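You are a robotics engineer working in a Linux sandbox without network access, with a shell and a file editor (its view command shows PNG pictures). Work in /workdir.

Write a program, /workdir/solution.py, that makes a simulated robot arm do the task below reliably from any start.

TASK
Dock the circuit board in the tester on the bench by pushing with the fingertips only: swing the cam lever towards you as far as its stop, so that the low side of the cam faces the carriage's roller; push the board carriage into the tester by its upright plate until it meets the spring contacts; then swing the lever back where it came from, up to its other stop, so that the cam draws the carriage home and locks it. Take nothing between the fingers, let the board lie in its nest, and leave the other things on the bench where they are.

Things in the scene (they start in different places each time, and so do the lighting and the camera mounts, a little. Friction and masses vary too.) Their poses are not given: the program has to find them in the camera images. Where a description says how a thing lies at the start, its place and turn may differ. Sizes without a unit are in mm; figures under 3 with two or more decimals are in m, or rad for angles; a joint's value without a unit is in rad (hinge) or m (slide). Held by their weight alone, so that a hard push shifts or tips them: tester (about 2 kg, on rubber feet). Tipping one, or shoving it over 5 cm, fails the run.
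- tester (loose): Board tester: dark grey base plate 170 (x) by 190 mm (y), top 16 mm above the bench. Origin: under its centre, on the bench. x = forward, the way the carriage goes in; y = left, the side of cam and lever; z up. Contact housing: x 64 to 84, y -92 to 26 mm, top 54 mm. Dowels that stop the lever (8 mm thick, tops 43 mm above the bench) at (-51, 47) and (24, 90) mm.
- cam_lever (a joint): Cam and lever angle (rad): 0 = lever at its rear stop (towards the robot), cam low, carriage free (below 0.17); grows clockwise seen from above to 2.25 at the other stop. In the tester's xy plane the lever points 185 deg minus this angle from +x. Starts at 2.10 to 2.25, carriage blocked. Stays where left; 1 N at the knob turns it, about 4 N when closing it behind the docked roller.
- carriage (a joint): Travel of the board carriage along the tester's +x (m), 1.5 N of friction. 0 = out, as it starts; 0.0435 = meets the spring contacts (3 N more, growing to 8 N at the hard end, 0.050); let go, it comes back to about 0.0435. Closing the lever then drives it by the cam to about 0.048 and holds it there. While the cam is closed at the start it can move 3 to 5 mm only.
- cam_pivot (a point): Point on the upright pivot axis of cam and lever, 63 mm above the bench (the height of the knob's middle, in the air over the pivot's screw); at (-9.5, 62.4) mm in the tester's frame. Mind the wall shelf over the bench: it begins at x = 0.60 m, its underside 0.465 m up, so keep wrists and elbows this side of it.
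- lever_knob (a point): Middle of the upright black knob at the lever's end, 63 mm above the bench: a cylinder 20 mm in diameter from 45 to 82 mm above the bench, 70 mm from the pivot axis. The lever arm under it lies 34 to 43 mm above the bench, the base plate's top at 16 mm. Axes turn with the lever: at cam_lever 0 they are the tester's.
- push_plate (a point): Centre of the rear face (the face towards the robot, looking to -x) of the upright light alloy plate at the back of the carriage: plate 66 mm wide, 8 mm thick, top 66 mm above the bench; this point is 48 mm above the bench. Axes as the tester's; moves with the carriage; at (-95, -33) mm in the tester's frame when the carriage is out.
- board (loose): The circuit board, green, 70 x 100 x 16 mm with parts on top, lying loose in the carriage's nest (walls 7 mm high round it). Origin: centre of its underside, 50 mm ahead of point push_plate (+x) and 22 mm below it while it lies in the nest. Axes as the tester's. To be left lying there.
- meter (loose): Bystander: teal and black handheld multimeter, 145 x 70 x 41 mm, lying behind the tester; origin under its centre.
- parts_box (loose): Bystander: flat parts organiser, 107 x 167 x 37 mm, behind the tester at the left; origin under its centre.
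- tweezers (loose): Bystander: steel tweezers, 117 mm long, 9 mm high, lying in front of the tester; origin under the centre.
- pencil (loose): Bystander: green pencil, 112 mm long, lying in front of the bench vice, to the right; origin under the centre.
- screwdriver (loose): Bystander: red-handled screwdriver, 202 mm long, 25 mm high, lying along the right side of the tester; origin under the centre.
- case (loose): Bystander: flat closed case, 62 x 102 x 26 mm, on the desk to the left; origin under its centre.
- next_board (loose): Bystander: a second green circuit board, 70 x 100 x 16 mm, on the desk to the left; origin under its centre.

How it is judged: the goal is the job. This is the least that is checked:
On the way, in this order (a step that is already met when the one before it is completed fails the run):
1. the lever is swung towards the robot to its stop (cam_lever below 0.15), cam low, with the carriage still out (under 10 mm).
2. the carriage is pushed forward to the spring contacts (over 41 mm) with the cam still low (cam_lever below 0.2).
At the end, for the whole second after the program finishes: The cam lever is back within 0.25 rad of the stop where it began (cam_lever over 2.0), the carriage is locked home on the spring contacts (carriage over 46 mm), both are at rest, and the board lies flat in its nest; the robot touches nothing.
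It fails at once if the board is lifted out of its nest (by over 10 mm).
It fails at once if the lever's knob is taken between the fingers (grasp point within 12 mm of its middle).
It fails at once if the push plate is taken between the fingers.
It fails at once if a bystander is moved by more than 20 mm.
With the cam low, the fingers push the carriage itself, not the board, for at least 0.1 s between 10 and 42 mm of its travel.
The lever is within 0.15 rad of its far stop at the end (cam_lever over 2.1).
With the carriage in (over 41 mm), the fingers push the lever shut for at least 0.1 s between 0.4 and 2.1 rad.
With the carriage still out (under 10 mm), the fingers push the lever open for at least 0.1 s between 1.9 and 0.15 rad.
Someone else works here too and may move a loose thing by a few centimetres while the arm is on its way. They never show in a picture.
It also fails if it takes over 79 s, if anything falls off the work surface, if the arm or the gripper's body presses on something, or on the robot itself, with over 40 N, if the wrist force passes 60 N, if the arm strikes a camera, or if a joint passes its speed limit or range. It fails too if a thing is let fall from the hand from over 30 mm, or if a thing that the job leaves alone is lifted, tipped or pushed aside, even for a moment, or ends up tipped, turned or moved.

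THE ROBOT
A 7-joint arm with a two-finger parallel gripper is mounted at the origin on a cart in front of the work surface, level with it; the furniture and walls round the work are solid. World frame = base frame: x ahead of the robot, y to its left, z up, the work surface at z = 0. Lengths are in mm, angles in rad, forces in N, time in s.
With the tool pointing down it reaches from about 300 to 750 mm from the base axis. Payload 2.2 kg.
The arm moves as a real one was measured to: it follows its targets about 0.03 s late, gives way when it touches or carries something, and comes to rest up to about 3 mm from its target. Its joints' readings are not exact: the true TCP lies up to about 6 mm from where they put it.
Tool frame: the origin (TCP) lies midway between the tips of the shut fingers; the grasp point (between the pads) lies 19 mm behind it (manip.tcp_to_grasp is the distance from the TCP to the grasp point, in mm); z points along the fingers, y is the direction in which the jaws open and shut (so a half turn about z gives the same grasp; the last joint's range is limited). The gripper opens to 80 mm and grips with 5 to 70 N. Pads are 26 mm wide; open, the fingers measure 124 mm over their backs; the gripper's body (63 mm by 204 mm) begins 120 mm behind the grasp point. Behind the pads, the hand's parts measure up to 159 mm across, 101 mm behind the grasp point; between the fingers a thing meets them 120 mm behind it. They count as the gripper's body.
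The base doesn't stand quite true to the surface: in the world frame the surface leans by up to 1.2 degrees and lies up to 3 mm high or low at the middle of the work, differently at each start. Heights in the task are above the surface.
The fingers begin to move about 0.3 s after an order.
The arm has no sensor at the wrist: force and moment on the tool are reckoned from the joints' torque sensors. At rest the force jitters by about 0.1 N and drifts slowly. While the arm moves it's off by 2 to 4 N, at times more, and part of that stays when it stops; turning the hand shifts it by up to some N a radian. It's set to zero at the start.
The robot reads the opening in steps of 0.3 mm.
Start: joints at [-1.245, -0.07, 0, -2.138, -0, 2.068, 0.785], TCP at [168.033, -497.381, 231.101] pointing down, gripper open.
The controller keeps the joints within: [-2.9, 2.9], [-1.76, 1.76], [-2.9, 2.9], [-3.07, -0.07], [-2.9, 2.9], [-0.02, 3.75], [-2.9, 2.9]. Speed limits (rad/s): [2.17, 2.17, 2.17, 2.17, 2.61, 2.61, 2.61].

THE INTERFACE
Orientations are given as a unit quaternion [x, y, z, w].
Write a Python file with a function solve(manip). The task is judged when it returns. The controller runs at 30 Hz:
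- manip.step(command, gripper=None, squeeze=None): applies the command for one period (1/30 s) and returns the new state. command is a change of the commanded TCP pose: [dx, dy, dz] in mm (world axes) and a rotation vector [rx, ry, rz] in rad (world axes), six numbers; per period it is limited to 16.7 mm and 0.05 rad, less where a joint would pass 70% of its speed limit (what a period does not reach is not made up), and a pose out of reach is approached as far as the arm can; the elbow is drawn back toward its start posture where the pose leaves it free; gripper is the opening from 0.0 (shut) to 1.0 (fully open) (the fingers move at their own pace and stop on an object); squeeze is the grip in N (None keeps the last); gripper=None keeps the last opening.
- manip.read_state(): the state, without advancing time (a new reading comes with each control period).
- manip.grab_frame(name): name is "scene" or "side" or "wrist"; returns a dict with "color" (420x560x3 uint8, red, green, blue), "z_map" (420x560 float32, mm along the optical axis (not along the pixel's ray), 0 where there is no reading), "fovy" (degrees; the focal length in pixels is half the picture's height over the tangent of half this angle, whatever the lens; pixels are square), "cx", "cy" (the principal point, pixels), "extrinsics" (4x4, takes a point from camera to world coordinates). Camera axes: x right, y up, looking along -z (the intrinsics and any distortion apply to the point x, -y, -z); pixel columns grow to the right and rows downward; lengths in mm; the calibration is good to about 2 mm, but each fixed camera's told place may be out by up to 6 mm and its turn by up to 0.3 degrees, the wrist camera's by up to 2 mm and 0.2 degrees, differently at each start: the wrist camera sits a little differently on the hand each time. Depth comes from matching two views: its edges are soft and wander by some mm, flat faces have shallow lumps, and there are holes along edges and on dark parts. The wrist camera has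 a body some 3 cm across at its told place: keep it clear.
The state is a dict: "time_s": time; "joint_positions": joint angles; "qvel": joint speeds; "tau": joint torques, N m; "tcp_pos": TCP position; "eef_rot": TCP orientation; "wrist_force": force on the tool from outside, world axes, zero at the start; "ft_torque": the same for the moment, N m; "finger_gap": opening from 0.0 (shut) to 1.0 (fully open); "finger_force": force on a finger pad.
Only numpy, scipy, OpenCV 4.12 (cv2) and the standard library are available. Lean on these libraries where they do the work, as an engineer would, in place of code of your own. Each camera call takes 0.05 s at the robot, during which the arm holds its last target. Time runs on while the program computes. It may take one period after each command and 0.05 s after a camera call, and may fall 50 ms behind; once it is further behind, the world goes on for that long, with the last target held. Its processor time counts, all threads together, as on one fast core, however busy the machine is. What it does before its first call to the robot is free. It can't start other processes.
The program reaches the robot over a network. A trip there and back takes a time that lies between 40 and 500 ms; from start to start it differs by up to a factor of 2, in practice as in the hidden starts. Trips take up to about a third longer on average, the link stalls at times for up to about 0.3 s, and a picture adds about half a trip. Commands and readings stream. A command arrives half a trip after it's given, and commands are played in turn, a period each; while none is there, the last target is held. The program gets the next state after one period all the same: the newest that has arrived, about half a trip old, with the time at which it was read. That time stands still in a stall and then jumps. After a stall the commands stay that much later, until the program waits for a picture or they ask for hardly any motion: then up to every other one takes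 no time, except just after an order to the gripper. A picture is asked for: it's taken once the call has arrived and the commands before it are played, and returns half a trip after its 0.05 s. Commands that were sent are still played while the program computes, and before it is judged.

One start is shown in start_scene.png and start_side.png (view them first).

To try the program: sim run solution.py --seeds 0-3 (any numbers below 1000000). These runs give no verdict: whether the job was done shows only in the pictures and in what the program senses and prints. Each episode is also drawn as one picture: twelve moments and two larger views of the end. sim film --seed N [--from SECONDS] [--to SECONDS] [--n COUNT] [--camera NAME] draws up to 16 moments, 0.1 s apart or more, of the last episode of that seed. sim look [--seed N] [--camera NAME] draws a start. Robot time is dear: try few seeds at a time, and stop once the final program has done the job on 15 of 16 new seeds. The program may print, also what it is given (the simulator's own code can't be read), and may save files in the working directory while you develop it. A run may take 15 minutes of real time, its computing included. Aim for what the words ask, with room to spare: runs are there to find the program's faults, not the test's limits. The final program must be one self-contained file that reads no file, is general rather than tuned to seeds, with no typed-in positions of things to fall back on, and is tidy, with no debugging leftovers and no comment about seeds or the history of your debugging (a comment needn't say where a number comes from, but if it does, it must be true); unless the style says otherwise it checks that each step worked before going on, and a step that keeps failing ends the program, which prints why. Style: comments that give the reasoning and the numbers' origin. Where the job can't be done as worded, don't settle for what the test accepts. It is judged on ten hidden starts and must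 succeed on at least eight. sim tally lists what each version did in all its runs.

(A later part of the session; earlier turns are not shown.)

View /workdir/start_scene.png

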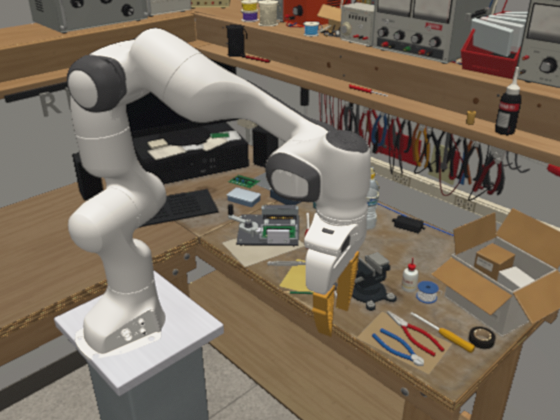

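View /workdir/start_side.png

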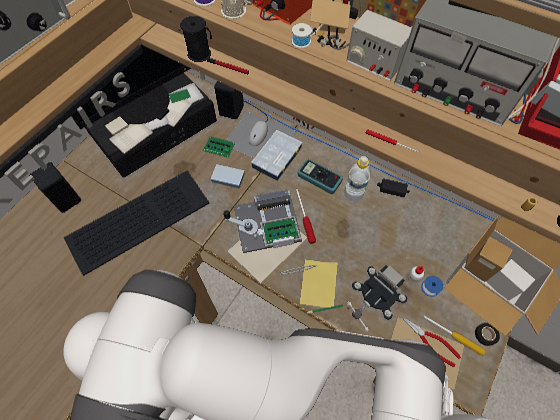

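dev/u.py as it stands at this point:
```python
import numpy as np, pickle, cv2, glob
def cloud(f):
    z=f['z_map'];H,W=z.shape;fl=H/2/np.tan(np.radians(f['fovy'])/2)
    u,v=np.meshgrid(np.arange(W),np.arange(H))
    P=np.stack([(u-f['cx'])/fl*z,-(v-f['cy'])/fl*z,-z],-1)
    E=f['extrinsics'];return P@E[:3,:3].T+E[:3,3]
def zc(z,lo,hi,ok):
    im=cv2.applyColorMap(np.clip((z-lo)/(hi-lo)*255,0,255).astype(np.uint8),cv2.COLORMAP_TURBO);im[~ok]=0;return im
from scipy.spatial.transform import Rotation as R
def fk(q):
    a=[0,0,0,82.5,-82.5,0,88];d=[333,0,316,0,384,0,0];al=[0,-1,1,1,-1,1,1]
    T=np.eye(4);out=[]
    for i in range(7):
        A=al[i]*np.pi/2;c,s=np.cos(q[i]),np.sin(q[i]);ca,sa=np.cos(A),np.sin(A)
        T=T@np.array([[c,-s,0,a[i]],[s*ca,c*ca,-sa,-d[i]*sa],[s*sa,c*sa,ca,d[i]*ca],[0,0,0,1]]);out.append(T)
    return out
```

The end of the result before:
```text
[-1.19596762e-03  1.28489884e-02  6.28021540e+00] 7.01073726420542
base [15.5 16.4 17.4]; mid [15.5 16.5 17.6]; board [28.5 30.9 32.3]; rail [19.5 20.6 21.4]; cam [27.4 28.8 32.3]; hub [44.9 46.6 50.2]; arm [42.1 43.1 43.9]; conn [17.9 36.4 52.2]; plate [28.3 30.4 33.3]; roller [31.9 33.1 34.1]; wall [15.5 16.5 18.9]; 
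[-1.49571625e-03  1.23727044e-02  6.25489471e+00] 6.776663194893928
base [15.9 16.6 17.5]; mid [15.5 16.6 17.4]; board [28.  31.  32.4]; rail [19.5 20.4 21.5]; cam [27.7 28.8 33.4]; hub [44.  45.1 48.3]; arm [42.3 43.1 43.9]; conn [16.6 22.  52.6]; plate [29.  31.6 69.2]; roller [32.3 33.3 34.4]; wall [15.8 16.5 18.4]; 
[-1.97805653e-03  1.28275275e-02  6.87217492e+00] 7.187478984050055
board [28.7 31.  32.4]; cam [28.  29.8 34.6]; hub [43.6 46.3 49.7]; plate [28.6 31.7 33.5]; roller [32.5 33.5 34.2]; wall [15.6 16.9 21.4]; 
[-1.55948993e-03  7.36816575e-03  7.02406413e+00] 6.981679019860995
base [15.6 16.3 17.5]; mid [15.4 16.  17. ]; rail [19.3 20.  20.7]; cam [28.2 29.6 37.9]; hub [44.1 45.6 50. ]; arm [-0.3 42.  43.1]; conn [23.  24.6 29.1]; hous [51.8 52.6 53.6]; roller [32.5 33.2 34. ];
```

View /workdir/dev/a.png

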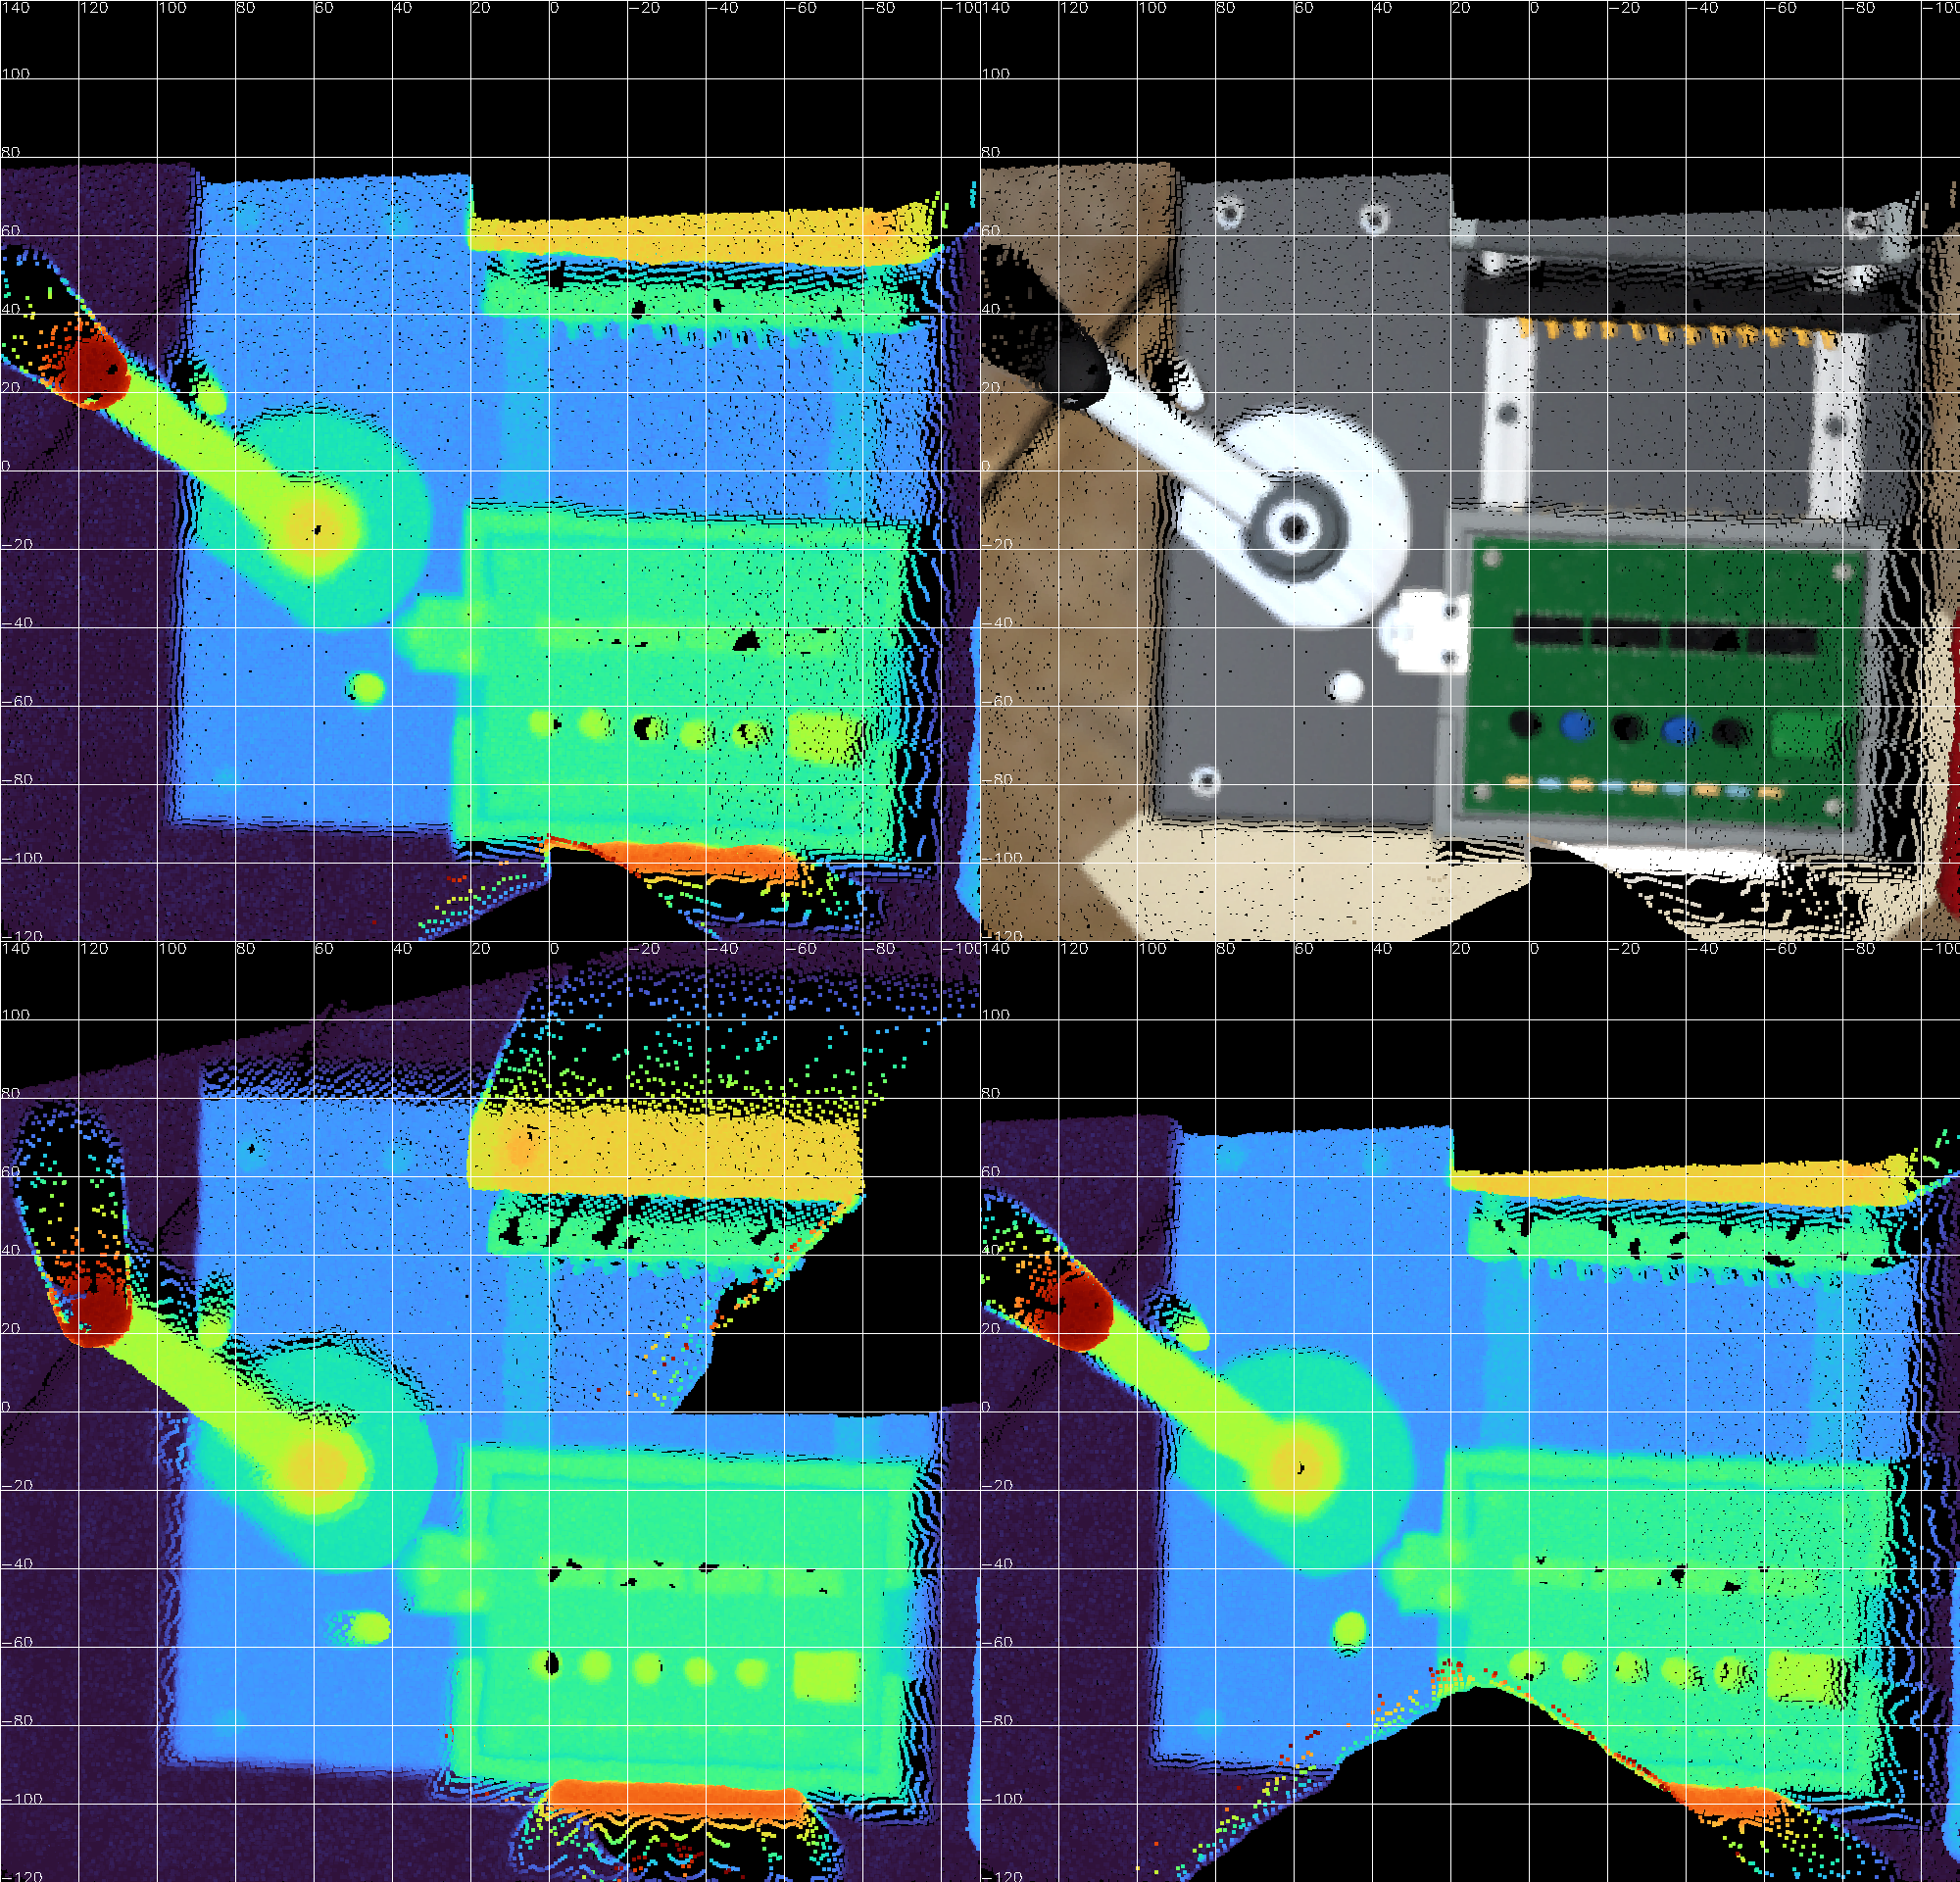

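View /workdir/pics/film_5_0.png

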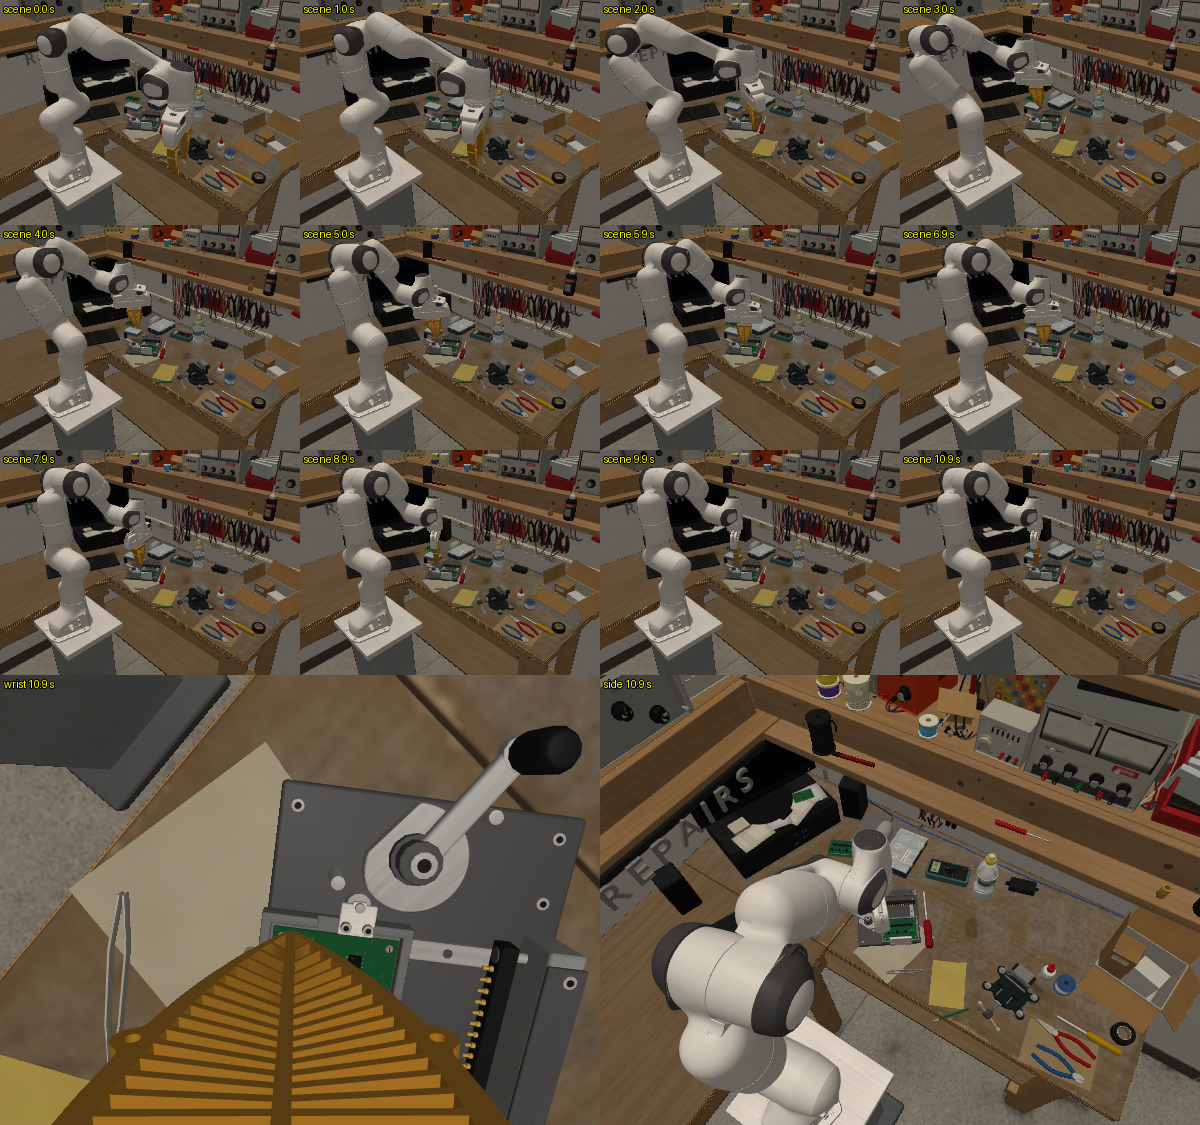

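```bash
cd /workdir; cat > solution.py <<'E'
"""Dock the circuit board in the tester with three pushes of the shut fingers.

The side camera finds the tester roughly.  Before and after each push a solid
model of the tester is fitted to the wrist camera's depth picture, which gives
its pose, the lever's angle and the carriage's travel.  Units: mm, rad, N, s.
"""
from dataclasses import dataclass, replace

import cv2
import numpy as np
from scipy.optimize import least_squares
from scipy.spatial.transform import Rotation

# The tester in its own frame, from the task's description.
PIVOT = np.array([-9.5, 62.4])
LEVER_LENGTH = 70.0
LEVER_ZERO = np.radians(185)      # where the lever points at angle 0
LEVER_OPEN, LEVER_SHUT = 0.0, 2.25
KNOB_RADIUS, KNOB_TOP = 10.0, 82.0
PLATE_X, PLATE_Y = -95.0, -33.0
CONTACTS, HARD_END = 43.5, 50.0
#PERCEPTION


class Failure(Exception):
    """A step cannot be done; the message says why."""


def unit(angle):
    return np.array([np.cos(angle), np.sin(angle)])


@dataclass(frozen=True)
class Tester:
    origin: np.ndarray
    yaw: float
    tilt: np.ndarray              # the bench's lean, about world x and y
    lever: float = LEVER_SHUT
    travel: float = 0.0

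    @property
    def axes(self):
        return (Rotation.from_rotvec([*self.tilt, 0]) * Rotation.from_rotvec([0, 0, self.yaw])).as_matrix()

    def to_world(self, xy, height):
        return self.origin + self.axes @ [*xy, height]

    def to_local(self, points):
        return (points - self.origin) @ self.axes


# ---------------------------------------------------------------- solid model
# A part is an upright prism: (signed distance to its outline, underside, top).
# Sizes that the task does not give were measured in wrist camera pictures.

SOLID = -100.0                    # "underside" of parts that stand on something


def box(x, y, x0, x1, y0, y1):
    dx, dy = np.maximum(x0 - x, x - x1), np.maximum(y0 - y, y - y1)
    return corner_distance(dx, dy)


def disc(x, y, cx, cy, radius):
    return np.sqrt((x - cx) ** 2 + (y - cy) ** 2) - radius


def corner_distance(a, b):
    return np.where((a > 0) & (b > 0), np.sqrt(a * a + b * b), np.maximum(a, b))


def fixed_parts(x, y):
    return [(box(x, y, -85, 85, -95, 95), SOLID, 16),         # base plate
            (box(x, y, 64, 84, -92, 26), SOLID, 54),          # contact housing
            (box(x, y, -85, 64, 2, 14), SOLID, 20),           # rails
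            (box(x, y, -85, 64, -80, -68), SOLID, 20),
            (disc(x, y, -51, 47, 4), SOLID, 43),              # dowels
            (disc(x, y, 24, 90, 4), SOLID, 43),
            (disc(x, y, *PIVOT, 12), SOLID, 44),              # hub and its screw
            (disc(x, y, *PIVOT, 8), SOLID, 48)]


def lever_parts(x, y, lever):
    c, s = unit(LEVER_ZERO - lever)
    x, y = x - PIVOT[0], y - PIVOT[1]
    along, across = c * x + s * y, c * y - s * x
    return [(box(along, across, 0, LEVER_LENGTH, -6, 6), 34, 43),
            (disc(along, across, LEVER_LENGTH, 0, KNOB_RADIUS), 43, KNOB_TOP)]


def carriage_parts(x, y, travel):
    x, y = x - travel - PLATE_X, y - PLATE_Y
    return [(box(x, y, 0, 8, -33, 33), 20, 66),               # push plate
            (box(x, y, 8, 92, -56, 56), 20, 31.5),            # nest with the board
            (box(x, y, 49, 69, 50, 68), 20, 33)]              # roller's bracket


def all_parts(x, y, tester):
    return fixed_parts(x, y) + lever_parts(x, y, tester.lever) + carriage_parts(x, y, tester.travel)


def solid_distance(parts, z):
    return np.min([corner_distance(side, np.maximum(z - top, under - z)) for side, under, top in parts], axis=0)


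def model_distance(tester, points):
    """Signed distance of world points from the tester or the bench."""
    x, y, z = tester.to_local(points).T
    return np.minimum(solid_distance(all_parts(x, y, tester), z), z)


# ----------------------------------------------------------------- perception

def point_cloud(frame):
    depth = frame["z_map"]
    rows, cols = np.indices(depth.shape)
    focal = depth.shape[0] / 2 / np.tan(np.radians(frame["fovy"]) / 2)
    points = np.dstack([(cols - frame["cx"]) / focal * depth, (frame["cy"] - rows) / focal * depth, -depth])
    return points @ frame["extrinsics"][:3, :3].T + frame["extrinsics"][:3, 3]


def depth_spread(depth, size):
    """Range of the valid depths round each pixel."""
    kernel = np.ones((size, size), np.uint8)
    return cv2.dilate(depth, kernel) - cv2.erode(np.where(depth > 0, depth, np.float32(1e4)), kernel)


def bench_plane(points):
    """(a, b, c) of z = ax + by + c; the bench is most of what lies near z = 0."""
    points = points[np.abs(points[:, 2]) < 25]
    design = np.c_[points[:, :2], np.ones(len(points))]
    plane = np.array([0, 0, np.median(points[:, 2])])
    for band in (12, 8, 5, 4, 3, 3):
        near = np.abs(design @ plane - points[:, 2]) < band
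        plane = np.linalg.lstsq(design[near], points[near, 2], rcond=None)[0]
    return plane


def match_height_map(points, guess, reach, yaws):
    """Best place for the tester within `reach` of `guess`, by its heights seen from above."""
    cell, half = 5.0, 27          # the template spans the tester at any yaw
    size = 2 * (int(reach / cell) + half) + 1
    index = np.rint((points[:, :2] - guess.origin[:2]) / cell).astype(int) + size // 2
    height = guess.to_local(points)[:, 2]
    keep = ((index >= 0) & (index < size)).all(axis=1) & (height > -30) & (height < 120)
    flat = index[keep] @ [size, 1]
    count = np.bincount(flat, minlength=size * size).reshape(size, size)
    total = np.bincount(flat, np.clip(height[keep], 0, 70), size * size).reshape(size, size)
    seen = (count > 0).astype(np.float32)
    heights = (total / np.maximum(count, 1)).astype(np.float32)

    def correlate(image, template):
        return cv2.matchTemplate(image, template.astype(np.float32), cv2.TM_CCORR)

    u, v = (np.indices((2 * half + 1,) * 2) - half) * cell
    found = []
    for yaw in yaws:
        c, s = unit(yaw)
        x, y = c * u + s * v, c * v - s * u
        model = np.max([(side < 0) * top for side, _, top in all_parts(x, y, guess)], axis=0)
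        model = cv2.GaussianBlur(np.minimum(model, 70).astype(np.float32), (0, 0), 0.7)
        mask = (np.abs(x) < 105) & (np.abs(y) < 107)
        squares = correlate(heights ** 2, mask) - 2 * correlate(heights, mask * model) + correlate(seen, mask * model ** 2)
        # Unseen cells cost as much as a 12 mm misfit, so hiding the model earns nothing.
        cost = (squares + 12 ** 2 * (mask.sum() - correlate(seen, mask))) / mask.sum()
        best = np.unravel_index(cost.argmin(), cost.shape)
        found.append((cost[best], yaw, best))
    cost, yaw, best = min(found)
    shift = (np.array(best) + half - size // 2) * cell
    normal = guess.axes[:, 2]
    origin = guess.origin + [*shift, -shift @ normal[:2] / normal[2]]
    return replace(guess, origin=origin, yaw=yaw), np.sqrt(cost)


def search_bench(frame):
    """Rough pose from a fixed camera, anywhere the arm can work (300 to 750 mm ahead)."""
    points = point_cloud(frame)[frame["z_map"] > 0]
    middle, reach = np.array([525.0, 0.0]), 300.0
    plane = bench_plane(points[(np.abs(points[:, :2] - middle) < reach).all(axis=1)][::4])
    guess = Tester(np.r_[middle, plane @ [*middle, 1]], 0.0, np.array([plane[1], -plane[0]]))
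    # The plate faces the robot, so the yaw is within a quarter turn of 0.
    return match_height_map(points, guess, reach, np.radians(np.arange(-90, 91, 4)))


def modelled_points(tester, points):
    """The points on or just round the tester, less the shapes that the model leaves out."""
    x, y, z = tester.to_local(points).T
    from_pivot = disc(x, y, *PIVOT, 0)
    near = (box(x, y, -97, 85, -95, 95) < 10) | ((from_pivot < 85) & (z > 30))
    cam = (from_pivot < 36) & (z > 19) & (z < 38)
    contacts = (box(x, y, 36, 61, -90, 24) < 0) & (z > 22) & (z < 45) & (x > tester.travel)
    on_board = (box(x - tester.travel, y, -80, -10, -83, 17) < 0) & (z > 34) & (z < 50)
    return points[near & (z > -15) & (z < 95) & ~cam & ~contacts & ~on_board]


def scan_joints(tester, points):
    """Try the lever and the carriage over their whole ranges; a part out of sight stays as it was."""
    x, y, z = tester.to_local(points).T
    high = z > 25
    x, y, z = x[high], y[high], z[high]
    loose = solid_distance(fixed_parts(x, y), z) > 3
    x, y, z = x[loose], y[loose], z[loose]

    def best(parts, values, current):
        scores = [np.sum(np.abs(solid_distance(parts(x, y, value), z)) < 2) for value in values]
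        return values[np.argmax(scores)] if max(scores) > 40 else current

    return replace(tester, lever=best(lever_parts, np.linspace(LEVER_OPEN, LEVER_SHUT, 46), tester.lever),
                   travel=best(carriage_parts, np.linspace(0, HARD_END, 26), tester.travel))


def refine(tester, points, tolerance):
    """Robust least squares over pose and joints; the variables are scaled to mm at the tester's rim."""
    def moved(d):
        return Tester(tester.origin + d[:3], tester.yaw + d[3] / 100, tester.tilt + d[4:6] / 100,
                      tester.lever + d[6] / LEVER_LENGTH, tester.travel + d[7])

    def residuals(d):
        return np.r_[model_distance(moved(d), points), 0.3 * d]

    return moved(least_squares(residuals, np.zeros(8), loss="soft_l1" if tolerance > 2 else "cauchy",
                               f_scale=tolerance, ftol=1e-3, max_nfev=12).x)


def fit_tester(tester, points):
    """The fitted tester and the share of the points that it explains."""
    for tolerance, stride in ((3.0, 4), (1.5, 1)):
        chosen = modelled_points(tester, points)
        if len(chosen) < 800:
            return tester, 0.0
        if stride == 1:
            tester = scan_joints(tester, chosen)
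        tester = refine(tester, chosen[::stride], tolerance)
    return tester, np.mean(np.abs(model_distance(tester, modelled_points(tester, points))) < 2.5)


def wrist_points(frame, camera_in_tool):
    """World points for the fit: without the fingers, and mostly from beside edges, which fix the pose."""
    depth = frame["z_map"]
    in_tool = point_cloud({**frame, "extrinsics": camera_in_tool})
    fingers = (depth > 0) & (in_tool[..., 2] < 5) & (np.abs(in_tool[..., 0]) < 20)
    # Soft edges hang as curtains between near and far things; their depth changes fast.
    good = (depth > 0) & (depth_spread(depth, 3) < 7)
    good &= cv2.dilate(fingers.astype(np.uint8), np.ones((13, 13), np.uint8)) == 0
    rows, cols = np.indices(depth.shape)
    dense = (depth_spread(depth, 13) > 9) & (rows % 3 == 0) & (cols % 3 == 0)
    sparse = (rows % 8 == 0) & (cols % 8 == 0)
    return point_cloud(frame)[good & (dense | sparse)]
E
cd dev; cat > v5.py <<'E'
import sys,time;sys.path.insert(0,'..')
from u import *
import solution as S
np.set_printoptions(precision=2,suppress=True)
for p in sorted(glob.glob('f0_*')):
    d=pickle.load(open(p,'rb'));t=time.time();print(S.search_bench(d['side']),time.time()-t)
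s=d['s'];T=np.eye(4);T[:3,:3]=R.from_quat(s['eef_rot']).as_matrix();T[:3,3]=s['tcp_pos'];CT=np.linalg.inv(T)@d['wrist']['extrinsics']
ims=[]
for p in sorted(glob.glob('f1_*')):
    out,(x,y,yaw,c),log=pickle.load(open(p,'rb'))
    g=S.Tester(np.array([x,y,c@[x,y,1]]),yaw,np.array([c[1],-c[0]]))
    for o in out:
        t=time.time();P=S.wrist_points(o['wrist'],CT);T,q=S.fit_tester(g,P)
        print(len(P),T.origin,'%.2f'%np.degrees(T.yaw),np.degrees(T.tilt),'%.3f %.1f q%.2f t%.2f'%(T.lever,T.travel,q,time.time()-t))
        f=o['wrist'];Q=cloud(f);r=S.model_distance(T,Q.reshape(-1,3)).reshape(420,560)
        ims.append(zc(r,-5,5,(f['z_map']>0)&(S.depth_spread(f['z_map'],3)<7)))
        F=S.point_cloud({**f,'extrinsics':CT})[f['z_map']>0];F=F[(F[:,2]<0)&(abs(F[:,0])<20)]
        print('   ',[np.median(F[(F[:,2]>z)&(F[:,2]<z+8)&(abs(F[:,1])<2.5),0]).round(2) for z in(-72,-56,-40,-32,-24,-16,-8)],[np.percentile(F[(F[:,2]>z)&(F[:,2]<z+2)&(F[:,0]>9),1],[1,99]) for z in(-60,-40,-25,-12,-5)])
cv2.imwrite('a.png',np.vstack([np.hstack(ims[i:i+3]) for i in(0,3)]+[np.hstack(ims[5:8])]))
E
python3 v5.py
```

View /workdir/dev/a.png

```text
(Tester(origin=array([540.  , -15.  ,  -5.49]), yaw=np.float64(0.5934119456780721), tilt=array([ 0.02, -0.01]), lever=2.25, travel=0.0), np.float64(7.975866534978328)) 0.2500429153442383
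(Tester(origin=array([525.  , 105.  ,  -4.22]), yaw=np.float64(0.6632251157578453), tilt=array([0.01, 0.  ]), lever=2.25, travel=0.0), np.float64(8.532363827091926)) 0.19356942176818848
(Tester(origin=array([505.  , 125.  ,   4.21]), yaw=np.float64(0.8726646259971648), tilt=array([-0.  ,  0.02]), lever=2.25, travel=0.0), np.float64(7.776895629607152)) 0.171036958694458
7701 [522.68  99.54   7.35] 35.80 [0.65 0.05] 2.241 0.6 q0.96 t0.42
    [np.float64(12.35), np.float64(12.17), np.float64(12.37), np.float64(12.45), np.float64(12.17), np.float64(11.66), np.float64(11.85)] [array([-26.87,  28.57]), array([-20.84,  20.91]), array([-12.42,  15.23]), array([-9.44,  9.37]), array([-4.93,  9.06])]
8236 [523.56  98.79   7.19] 36.00 [ 0.6  -0.01] 2.251 -0.1 q0.97 t0.18
    [np.float64(12.39), np.float64(12.26), np.float64(12.19), np.float64(12.26), np.float64(11.99), np.float64(11.74), np.float64(11.85)] [array([-26.21,  29.94]), array([-19.01,  21.44]), array([-15.28,  17.29]), array([-8.98, 10.63]), array([-4.43,  7.78])]
7403 [524.97  99.39   7.82] 35.54 [ 0.88 -0.16] 1.904 -0.9 q0.97 t0.17
    [np.float64(12.4), np.float64(12.18), np.float64(12.27), np.float64(12.21), np.float64(11.91), np.float64(11.7), np.float64(11.56)] [array([-26.27,  28.86]), array([-19.43,  21.25]), array([-14.94,  17.59]), array([-11.23,  13.  ]), array([-8.19,  9.81])]
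8294 [524.42  99.29   7.02] 35.62 [0.38 0.27] 2.241 0.7 q0.96 t0.15
    [np.float64(12.27), np.float64(12.14), np.float64(12.26), np.float64(12.29), np.float64(11.97), np.float64(11.5), np.float64(11.83)] [array([-26.98,  28.64]), array([-19.55,  21.78]), array([-15.28,  15.99]), array([-7.37, 11.82]), array([-7.74, 10.2 ])]
7755 [501.61 129.49   5.68] 49.85 [-0.08  0.83] 2.204 1.3 q0.97 t0.17
    [np.float64(12.64), np.float64(12.57), np.float64(12.54), np.float64(12.9), np.float64(12.82), np.float64(12.62), np.float64(12.4)] [array([-30.35,  26.43]), array([-21.63,  22.41]), array([-16.27,  13.26]), array([-12.86,   6.96]), array([-7.1 ,  6.55])]
8149 [502.27 129.32   5.43] 49.88 [-0.1   0.82] 2.203 0.4 q0.97 t0.15
    [np.float64(12.62), np.float64(12.5), np.float64(12.46), np.float64(12.79), np.float64(12.78), np.float64(12.68), np.float64(12.65)] [array([-28.2 ,  27.58]), array([-20.89,  22.34]), array([-18.06,  16.4 ]), array([-11.73,   8.15]), array([-5.08,  5.38])]
7335 [503.31 130.35   6.1 ] 50.07 [0.12 0.78] 2.216 -0.7 q0.96 t0.14
    [np.float64(12.58), np.float64(12.71), np.float64(12.49), np.float64(12.97), np.float64(12.96), np.float64(12.8), np.float64(12.61)] [array([-28.48,  26.85]), array([-21.68,  20.64]), array([-15.06,  13.08]), array([-13.48,  10.97]), array([-9.03,  7.74])]
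9011 [502.5  127.57   5.66] 49.88 [-0.31  0.9 ] 2.199 2.0 q0.98 t0.13
    [np.float64(12.74), np.float64(12.78), np.float64(12.46), np.float64(12.66), np.float64(12.82), np.float64(12.95), np.float64(12.58)] [array([-28.78,  26.12]), array([-21.08,  19.24]), array([-16.63,  12.48]), array([-13.19,  10.24]), array([-5.06,  7.05])]
```

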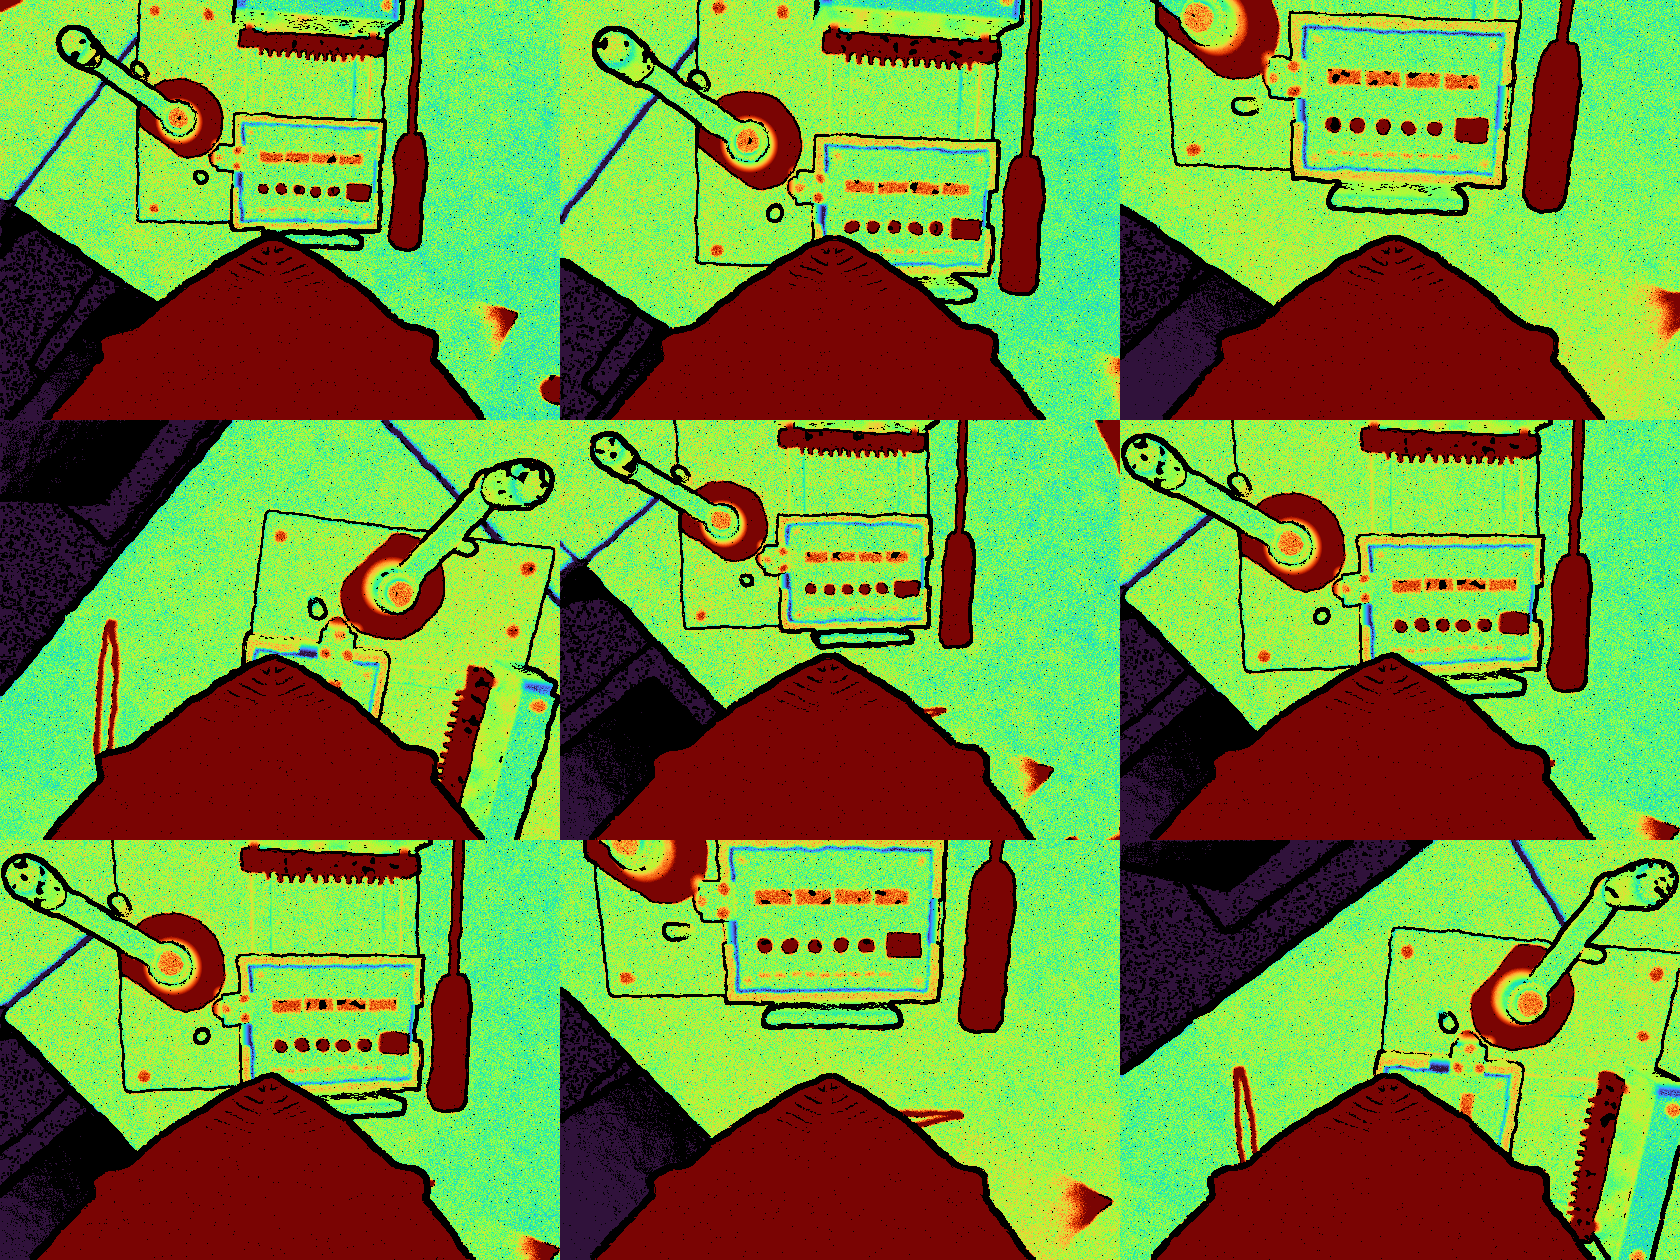

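```bash
cd /workdir; python3 - <<'E'
s=open('solution.py').read()
s=s.replace("#PERCEPTION\n",'''
# The pushes.  The shut fingers push with their flat side (along the tool's x):
# nothing can get between them, and the grasp point stays 23 mm from the knob's axis.
FINGER_HALF_WIDTH = 13.0
KNOB_PUSH_HEIGHT = 56.0           # fingertips 13 mm over the dowels and the lever's arm
PLATE_PUSH_HEIGHT = 45.0          # about the plate's middle, 25 mm over the rails
CLEAR_HEIGHT = 110.0              # 28 mm over the knob, the highest part
SURVEY_XY, SURVEY_HEIGHT = (-65.0, 15.0), 200.0   # from here the wrist camera sees the whole tester
GAP = 10.0                        # between fingers and part while going down or up
OVERSHOOT = 4.0
WRIST_LIMIT_X = 520.0             # shelf at 600, less the wrist's radius (about 50) and a margin
WRIST_HEIGHT = 350.0              # of the wrist's middle over the fingertips
RATE = 30
ATTEMPTS = 3
''')
s+='''

# --------------------------------------------------------------------- motion

def tool_rotation(position, yaw):
    """Pointing down with its x axis at `yaw`, leaning back as far as keeps the wrist off the shelf."""
    lean = max(0.0, position[0] - WRIST_LIMIT_X) / WRIST_HEIGHT
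    return Rotation.from_euler("xzy", [np.pi, yaw, -lean])


class Arm:
    """Streams smooth paths of (position, yaw) and keeps track of the commanded pose."""

    def __init__(self, manip):
        self.manip = manip
        self.state = manip.read_state()
        self.position = self.state["tcp_pos"].copy()
        self.rotation = Rotation.from_quat(self.state["eef_rot"])
        x_axis = self.rotation.apply([1, 0, 0])
        self.yaw = np.arctan2(x_axis[1], x_axis[0])
        tool = np.eye(4)
        tool[:3, :3], tool[:3, 3] = self.rotation.as_matrix(), self.position
        self.camera_in_tool = np.linalg.inv(tool) @ manip.grab_frame("wrist")["extrinsics"]

    def send(self, position, yaw):
        rotation = tool_rotation(position, yaw)
        change = np.r_[position - self.position, (rotation * self.rotation.inv()).as_rotvec()]
        self.state = self.manip.step(change, gripper=0.0, squeeze=30)
        self.position, self.rotation, self.yaw = position, rotation, yaw

    def hold(self, seconds):
        for _ in range(round(seconds * RATE)):
            self.send(self.position, self.yaw)

    def follow(self, path, seconds):
        """Run through path(0..1), starting and ending at rest."""
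        steps = int(max(seconds, 0.3) * RATE)
        for k in range(1, steps + 1):
            self.send(*path((1 - np.cos(np.pi * k / steps)) / 2))

    def move(self, position, yaw, speed=200.0):
        """In a straight line; `speed` and 0.75 rad/s are means, the peaks are 1.57 times as much."""
        start, start_yaw = self.position, self.yaw
        seconds = max(np.linalg.norm(position - start) / speed, abs(yaw - start_yaw) / 0.75)
        self.follow(lambda u: (start + u * (position - start), start_yaw + u * (yaw - start_yaw)), seconds)

    def picture(self):
        self.hold(0.25)
        return self.manip.grab_frame("wrist")


def knob_pose(tester, lever, sense, height):
    """Fingers against the knob at angle `lever`, on the side from which they turn it in `sense` (+1 shuts)."""
    direction = LEVER_ZERO - lever
    tangent = direction - np.pi / 2
    xy = PIVOT + LEVER_LENGTH * unit(direction) - sense * (KNOB_RADIUS + FINGER_HALF_WIDTH) * unit(tangent)
    return tester.to_world(xy, height), tester.yaw + tangent


def plate_pose(tester, travel, height):
    """Fingers against the push plate with the carriage at `travel`."""
    return tester.to_world((PLATE_X + travel - FINGER_HALF_WIDTH, PLATE_Y), height), tester.yaw


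# -------------------------------------------------------------------- the job

class Job:
    def __init__(self, manip):
        self.arm = Arm(manip)
        self.tester, misfit = search_bench(manip.grab_frame("side"))

    def look(self):
        points = wrist_points(self.arm.picture(), self.arm.camera_in_tool)
        self.tester, share = fit_tester(self.tester, points)

    def look_from(self, pose):
        self.arm.move(*pose(self.tester))
        self.look()

    def survey(self):
        self.look_from(lambda t: (t.to_world(SURVEY_XY, SURVEY_HEIGHT), t.yaw))

    def swing(self, sense, stop):
        arm = self.arm
        gap = sense * GAP / LEVER_LENGTH
        self.look_from(lambda t: knob_pose(t, t.lever - gap, sense, CLEAR_HEIGHT))
        t = self.tester

        def pose(lever, height=KNOB_PUSH_HEIGHT):
            return knob_pose(t, lever, sense, height)

        def sweep(a, b, speed):
            arm.follow(lambda u: pose(a + u * (b - a)), abs(b - a) * LEVER_LENGTH / speed)

        arm.move(*pose(t.lever - gap, CLEAR_HEIGHT))
        arm.move(*pose(t.lever - gap), speed=60)
        near, end = stop - sense * 5 / LEVER_LENGTH, stop + sense * OVERSHOOT / LEVER_LENGTH
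        sweep(t.lever - gap, near, 35)
        sweep(near, end, 4)
        arm.hold(0.5)
        sweep(end, stop - gap, 25)
        arm.move(*pose(stop - gap, CLEAR_HEIGHT), speed=90)
        self.tester = replace(t, lever=stop)

    def push(self):
        arm = self.arm
        self.look_from(lambda t: plate_pose(t, t.travel - GAP, CLEAR_HEIGHT))
        t = self.tester
        arm.move(*plate_pose(t, t.travel - GAP, CLEAR_HEIGHT))
        arm.move(*plate_pose(t, t.travel - GAP, PLATE_PUSH_HEIGHT), speed=60)
        arm.move(*plate_pose(t, 40, PLATE_PUSH_HEIGHT), speed=30)
        arm.move(*plate_pose(t, 49, PLATE_PUSH_HEIGHT), speed=4)
        arm.hold(0.5)
        arm.move(*plate_pose(t, CONTACTS - GAP, PLATE_PUSH_HEIGHT), speed=20)
        arm.move(*plate_pose(t, CONTACTS - GAP, CLEAR_HEIGHT), speed=90)
        self.tester = replace(t, travel=CONTACTS)


def solve(manip):
    job = Job(manip)
    job.survey()
    job.swing(-1, LEVER_OPEN)
    job.push()
    job.look()
    job.swing(1, LEVER_SHUT)
    job.survey()
'''
open('solution.py','w').write(s)
E
cat > dev/hook.py <<'E'

import pickle as _pk
_solve, _fit = solve, fit_tester
_L=dict(steps=[],frames=[],fits=[])
class _M:
    def __init__(s,m): s.m=m; s.t=0; s.c=m.read_state()['tcp_pos'].copy()
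    def read_state(s): return s.m.read_state()
    def step(s,c,**k):
        r=s.m.step(c,**k); s.c=s.c+c[:3]; s.t=r['time_s']
        _L['steps'].append(np.r_[s.t,s.c,r['tcp_pos'],r['wrist_force'],r['eef_rot'],r['joint_positions']]); return r
    def grab_frame(s,n):
        f=s.m.grab_frame(n); _L['frames'].append((n,len(_L['steps']),f)); return f
def fit_tester(t,p,*a):
    T,q=_fit(t,p,*a)
    _L['fits'].append((len(_L['steps']),len(_L['frames'])-1,T.origin,T.yaw,T.tilt,T.lever,T.travel,q))
    print('t%5.1f'%_m.t,T.origin.round(1),'yaw %.1f lever %.3f travel %.1f q %.2f'%(np.degrees(T.yaw),T.lever,T.travel,q))
    return T,q
def solve(m):
    global _m
    _m=_M(m)
    try: _solve(_m)
    finally:
        _L['steps']=np.array(_L['steps']); o=_L['fits'][0][2] if _L['fits'] else [0,0]
        n='/workdir/dev/logs/%d_%d.pkl'%(round(o[0]),round(o[1])); _pk.dump(_L,open(n,'wb')); print(n)
E
mkdir -p dev/logs; cat > dev/go.sh <<'E'
cd /workdir; cat solution.py dev/hook.py > dev/logged.py; sim run dev/logged.py --seeds $1
E
sh dev/go.sh 0-1
```

```text
seed 0: ran (40.78 s, 0.42 s of it while the program computed)
  peaks (forces smoothed over 0.04 s; joint_speed as a share of its limit): {'wrist_N': 7.13, 'joint_speed': 0.67}
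  printed:
    t  3.7 [522.8  98.7   7.6] yaw 35.1 lever 2.230 travel 0.8 q 0.96
    t  5.2 [524.2  98.8   7.6] yaw 35.4 lever 2.219 travel 0.2 q 0.97
    t 17.3 [524.6  99.2   8.1] yaw 35.7 lever 0.002 travel -0.3 q 0.97
    t 25.1 [524.5  98.9   8. ] yaw 36.2 lever 0.009 travel 43.6 q 0.97
    t 28.1 [524.5  99.    6.9] yaw 35.7 lever -0.011 travel 44.4 q 0.97
    t 39.1 [523.2  99.8   7.9] yaw 36.0 lever 2.256 travel 46.2 q 0.97
    /workdir/dev/logs/523_99.pkl
seed 1: ran (40.46 s, 0.37 s of it while the program computed)
  peaks (forces smoothed over 0.04 s; joint_speed as a share of its limit): {'wrist_N': 4.97, 'joint_speed': 0.7}
  printed:
    t  3.9 [501.7 129.3   6.2] yaw 50.0 lever 2.200 travel -0.0 q 0.97
    t  5.2 [503.4 129.5   6. ] yaw 49.8 lever 2.210 travel 0.8 q 0.97
    t 17.3 [502.6 129.8   6.3] yaw 50.0 lever -0.003 travel 0.1 q 0.97
    t 25.0 [503.6 130.4   6.4] yaw 50.8 lever 0.024 travel 42.6 q 0.97
    t 27.9 [502.7 127.5   5.6] yaw 49.8 lever -0.021 travel 49.1 q 0.96
    t 38.9 [502.  129.6   6.3] yaw 50.1 lever 2.229 travel 49.2 q 0.96
    /workdir/dev/logs/502_129.pkl
seed 0 drawn, picture: /workdir/pics/film_7_0.png
seed 1 drawn, picture: /workdir/pics/film_7_1.png
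2 run
```

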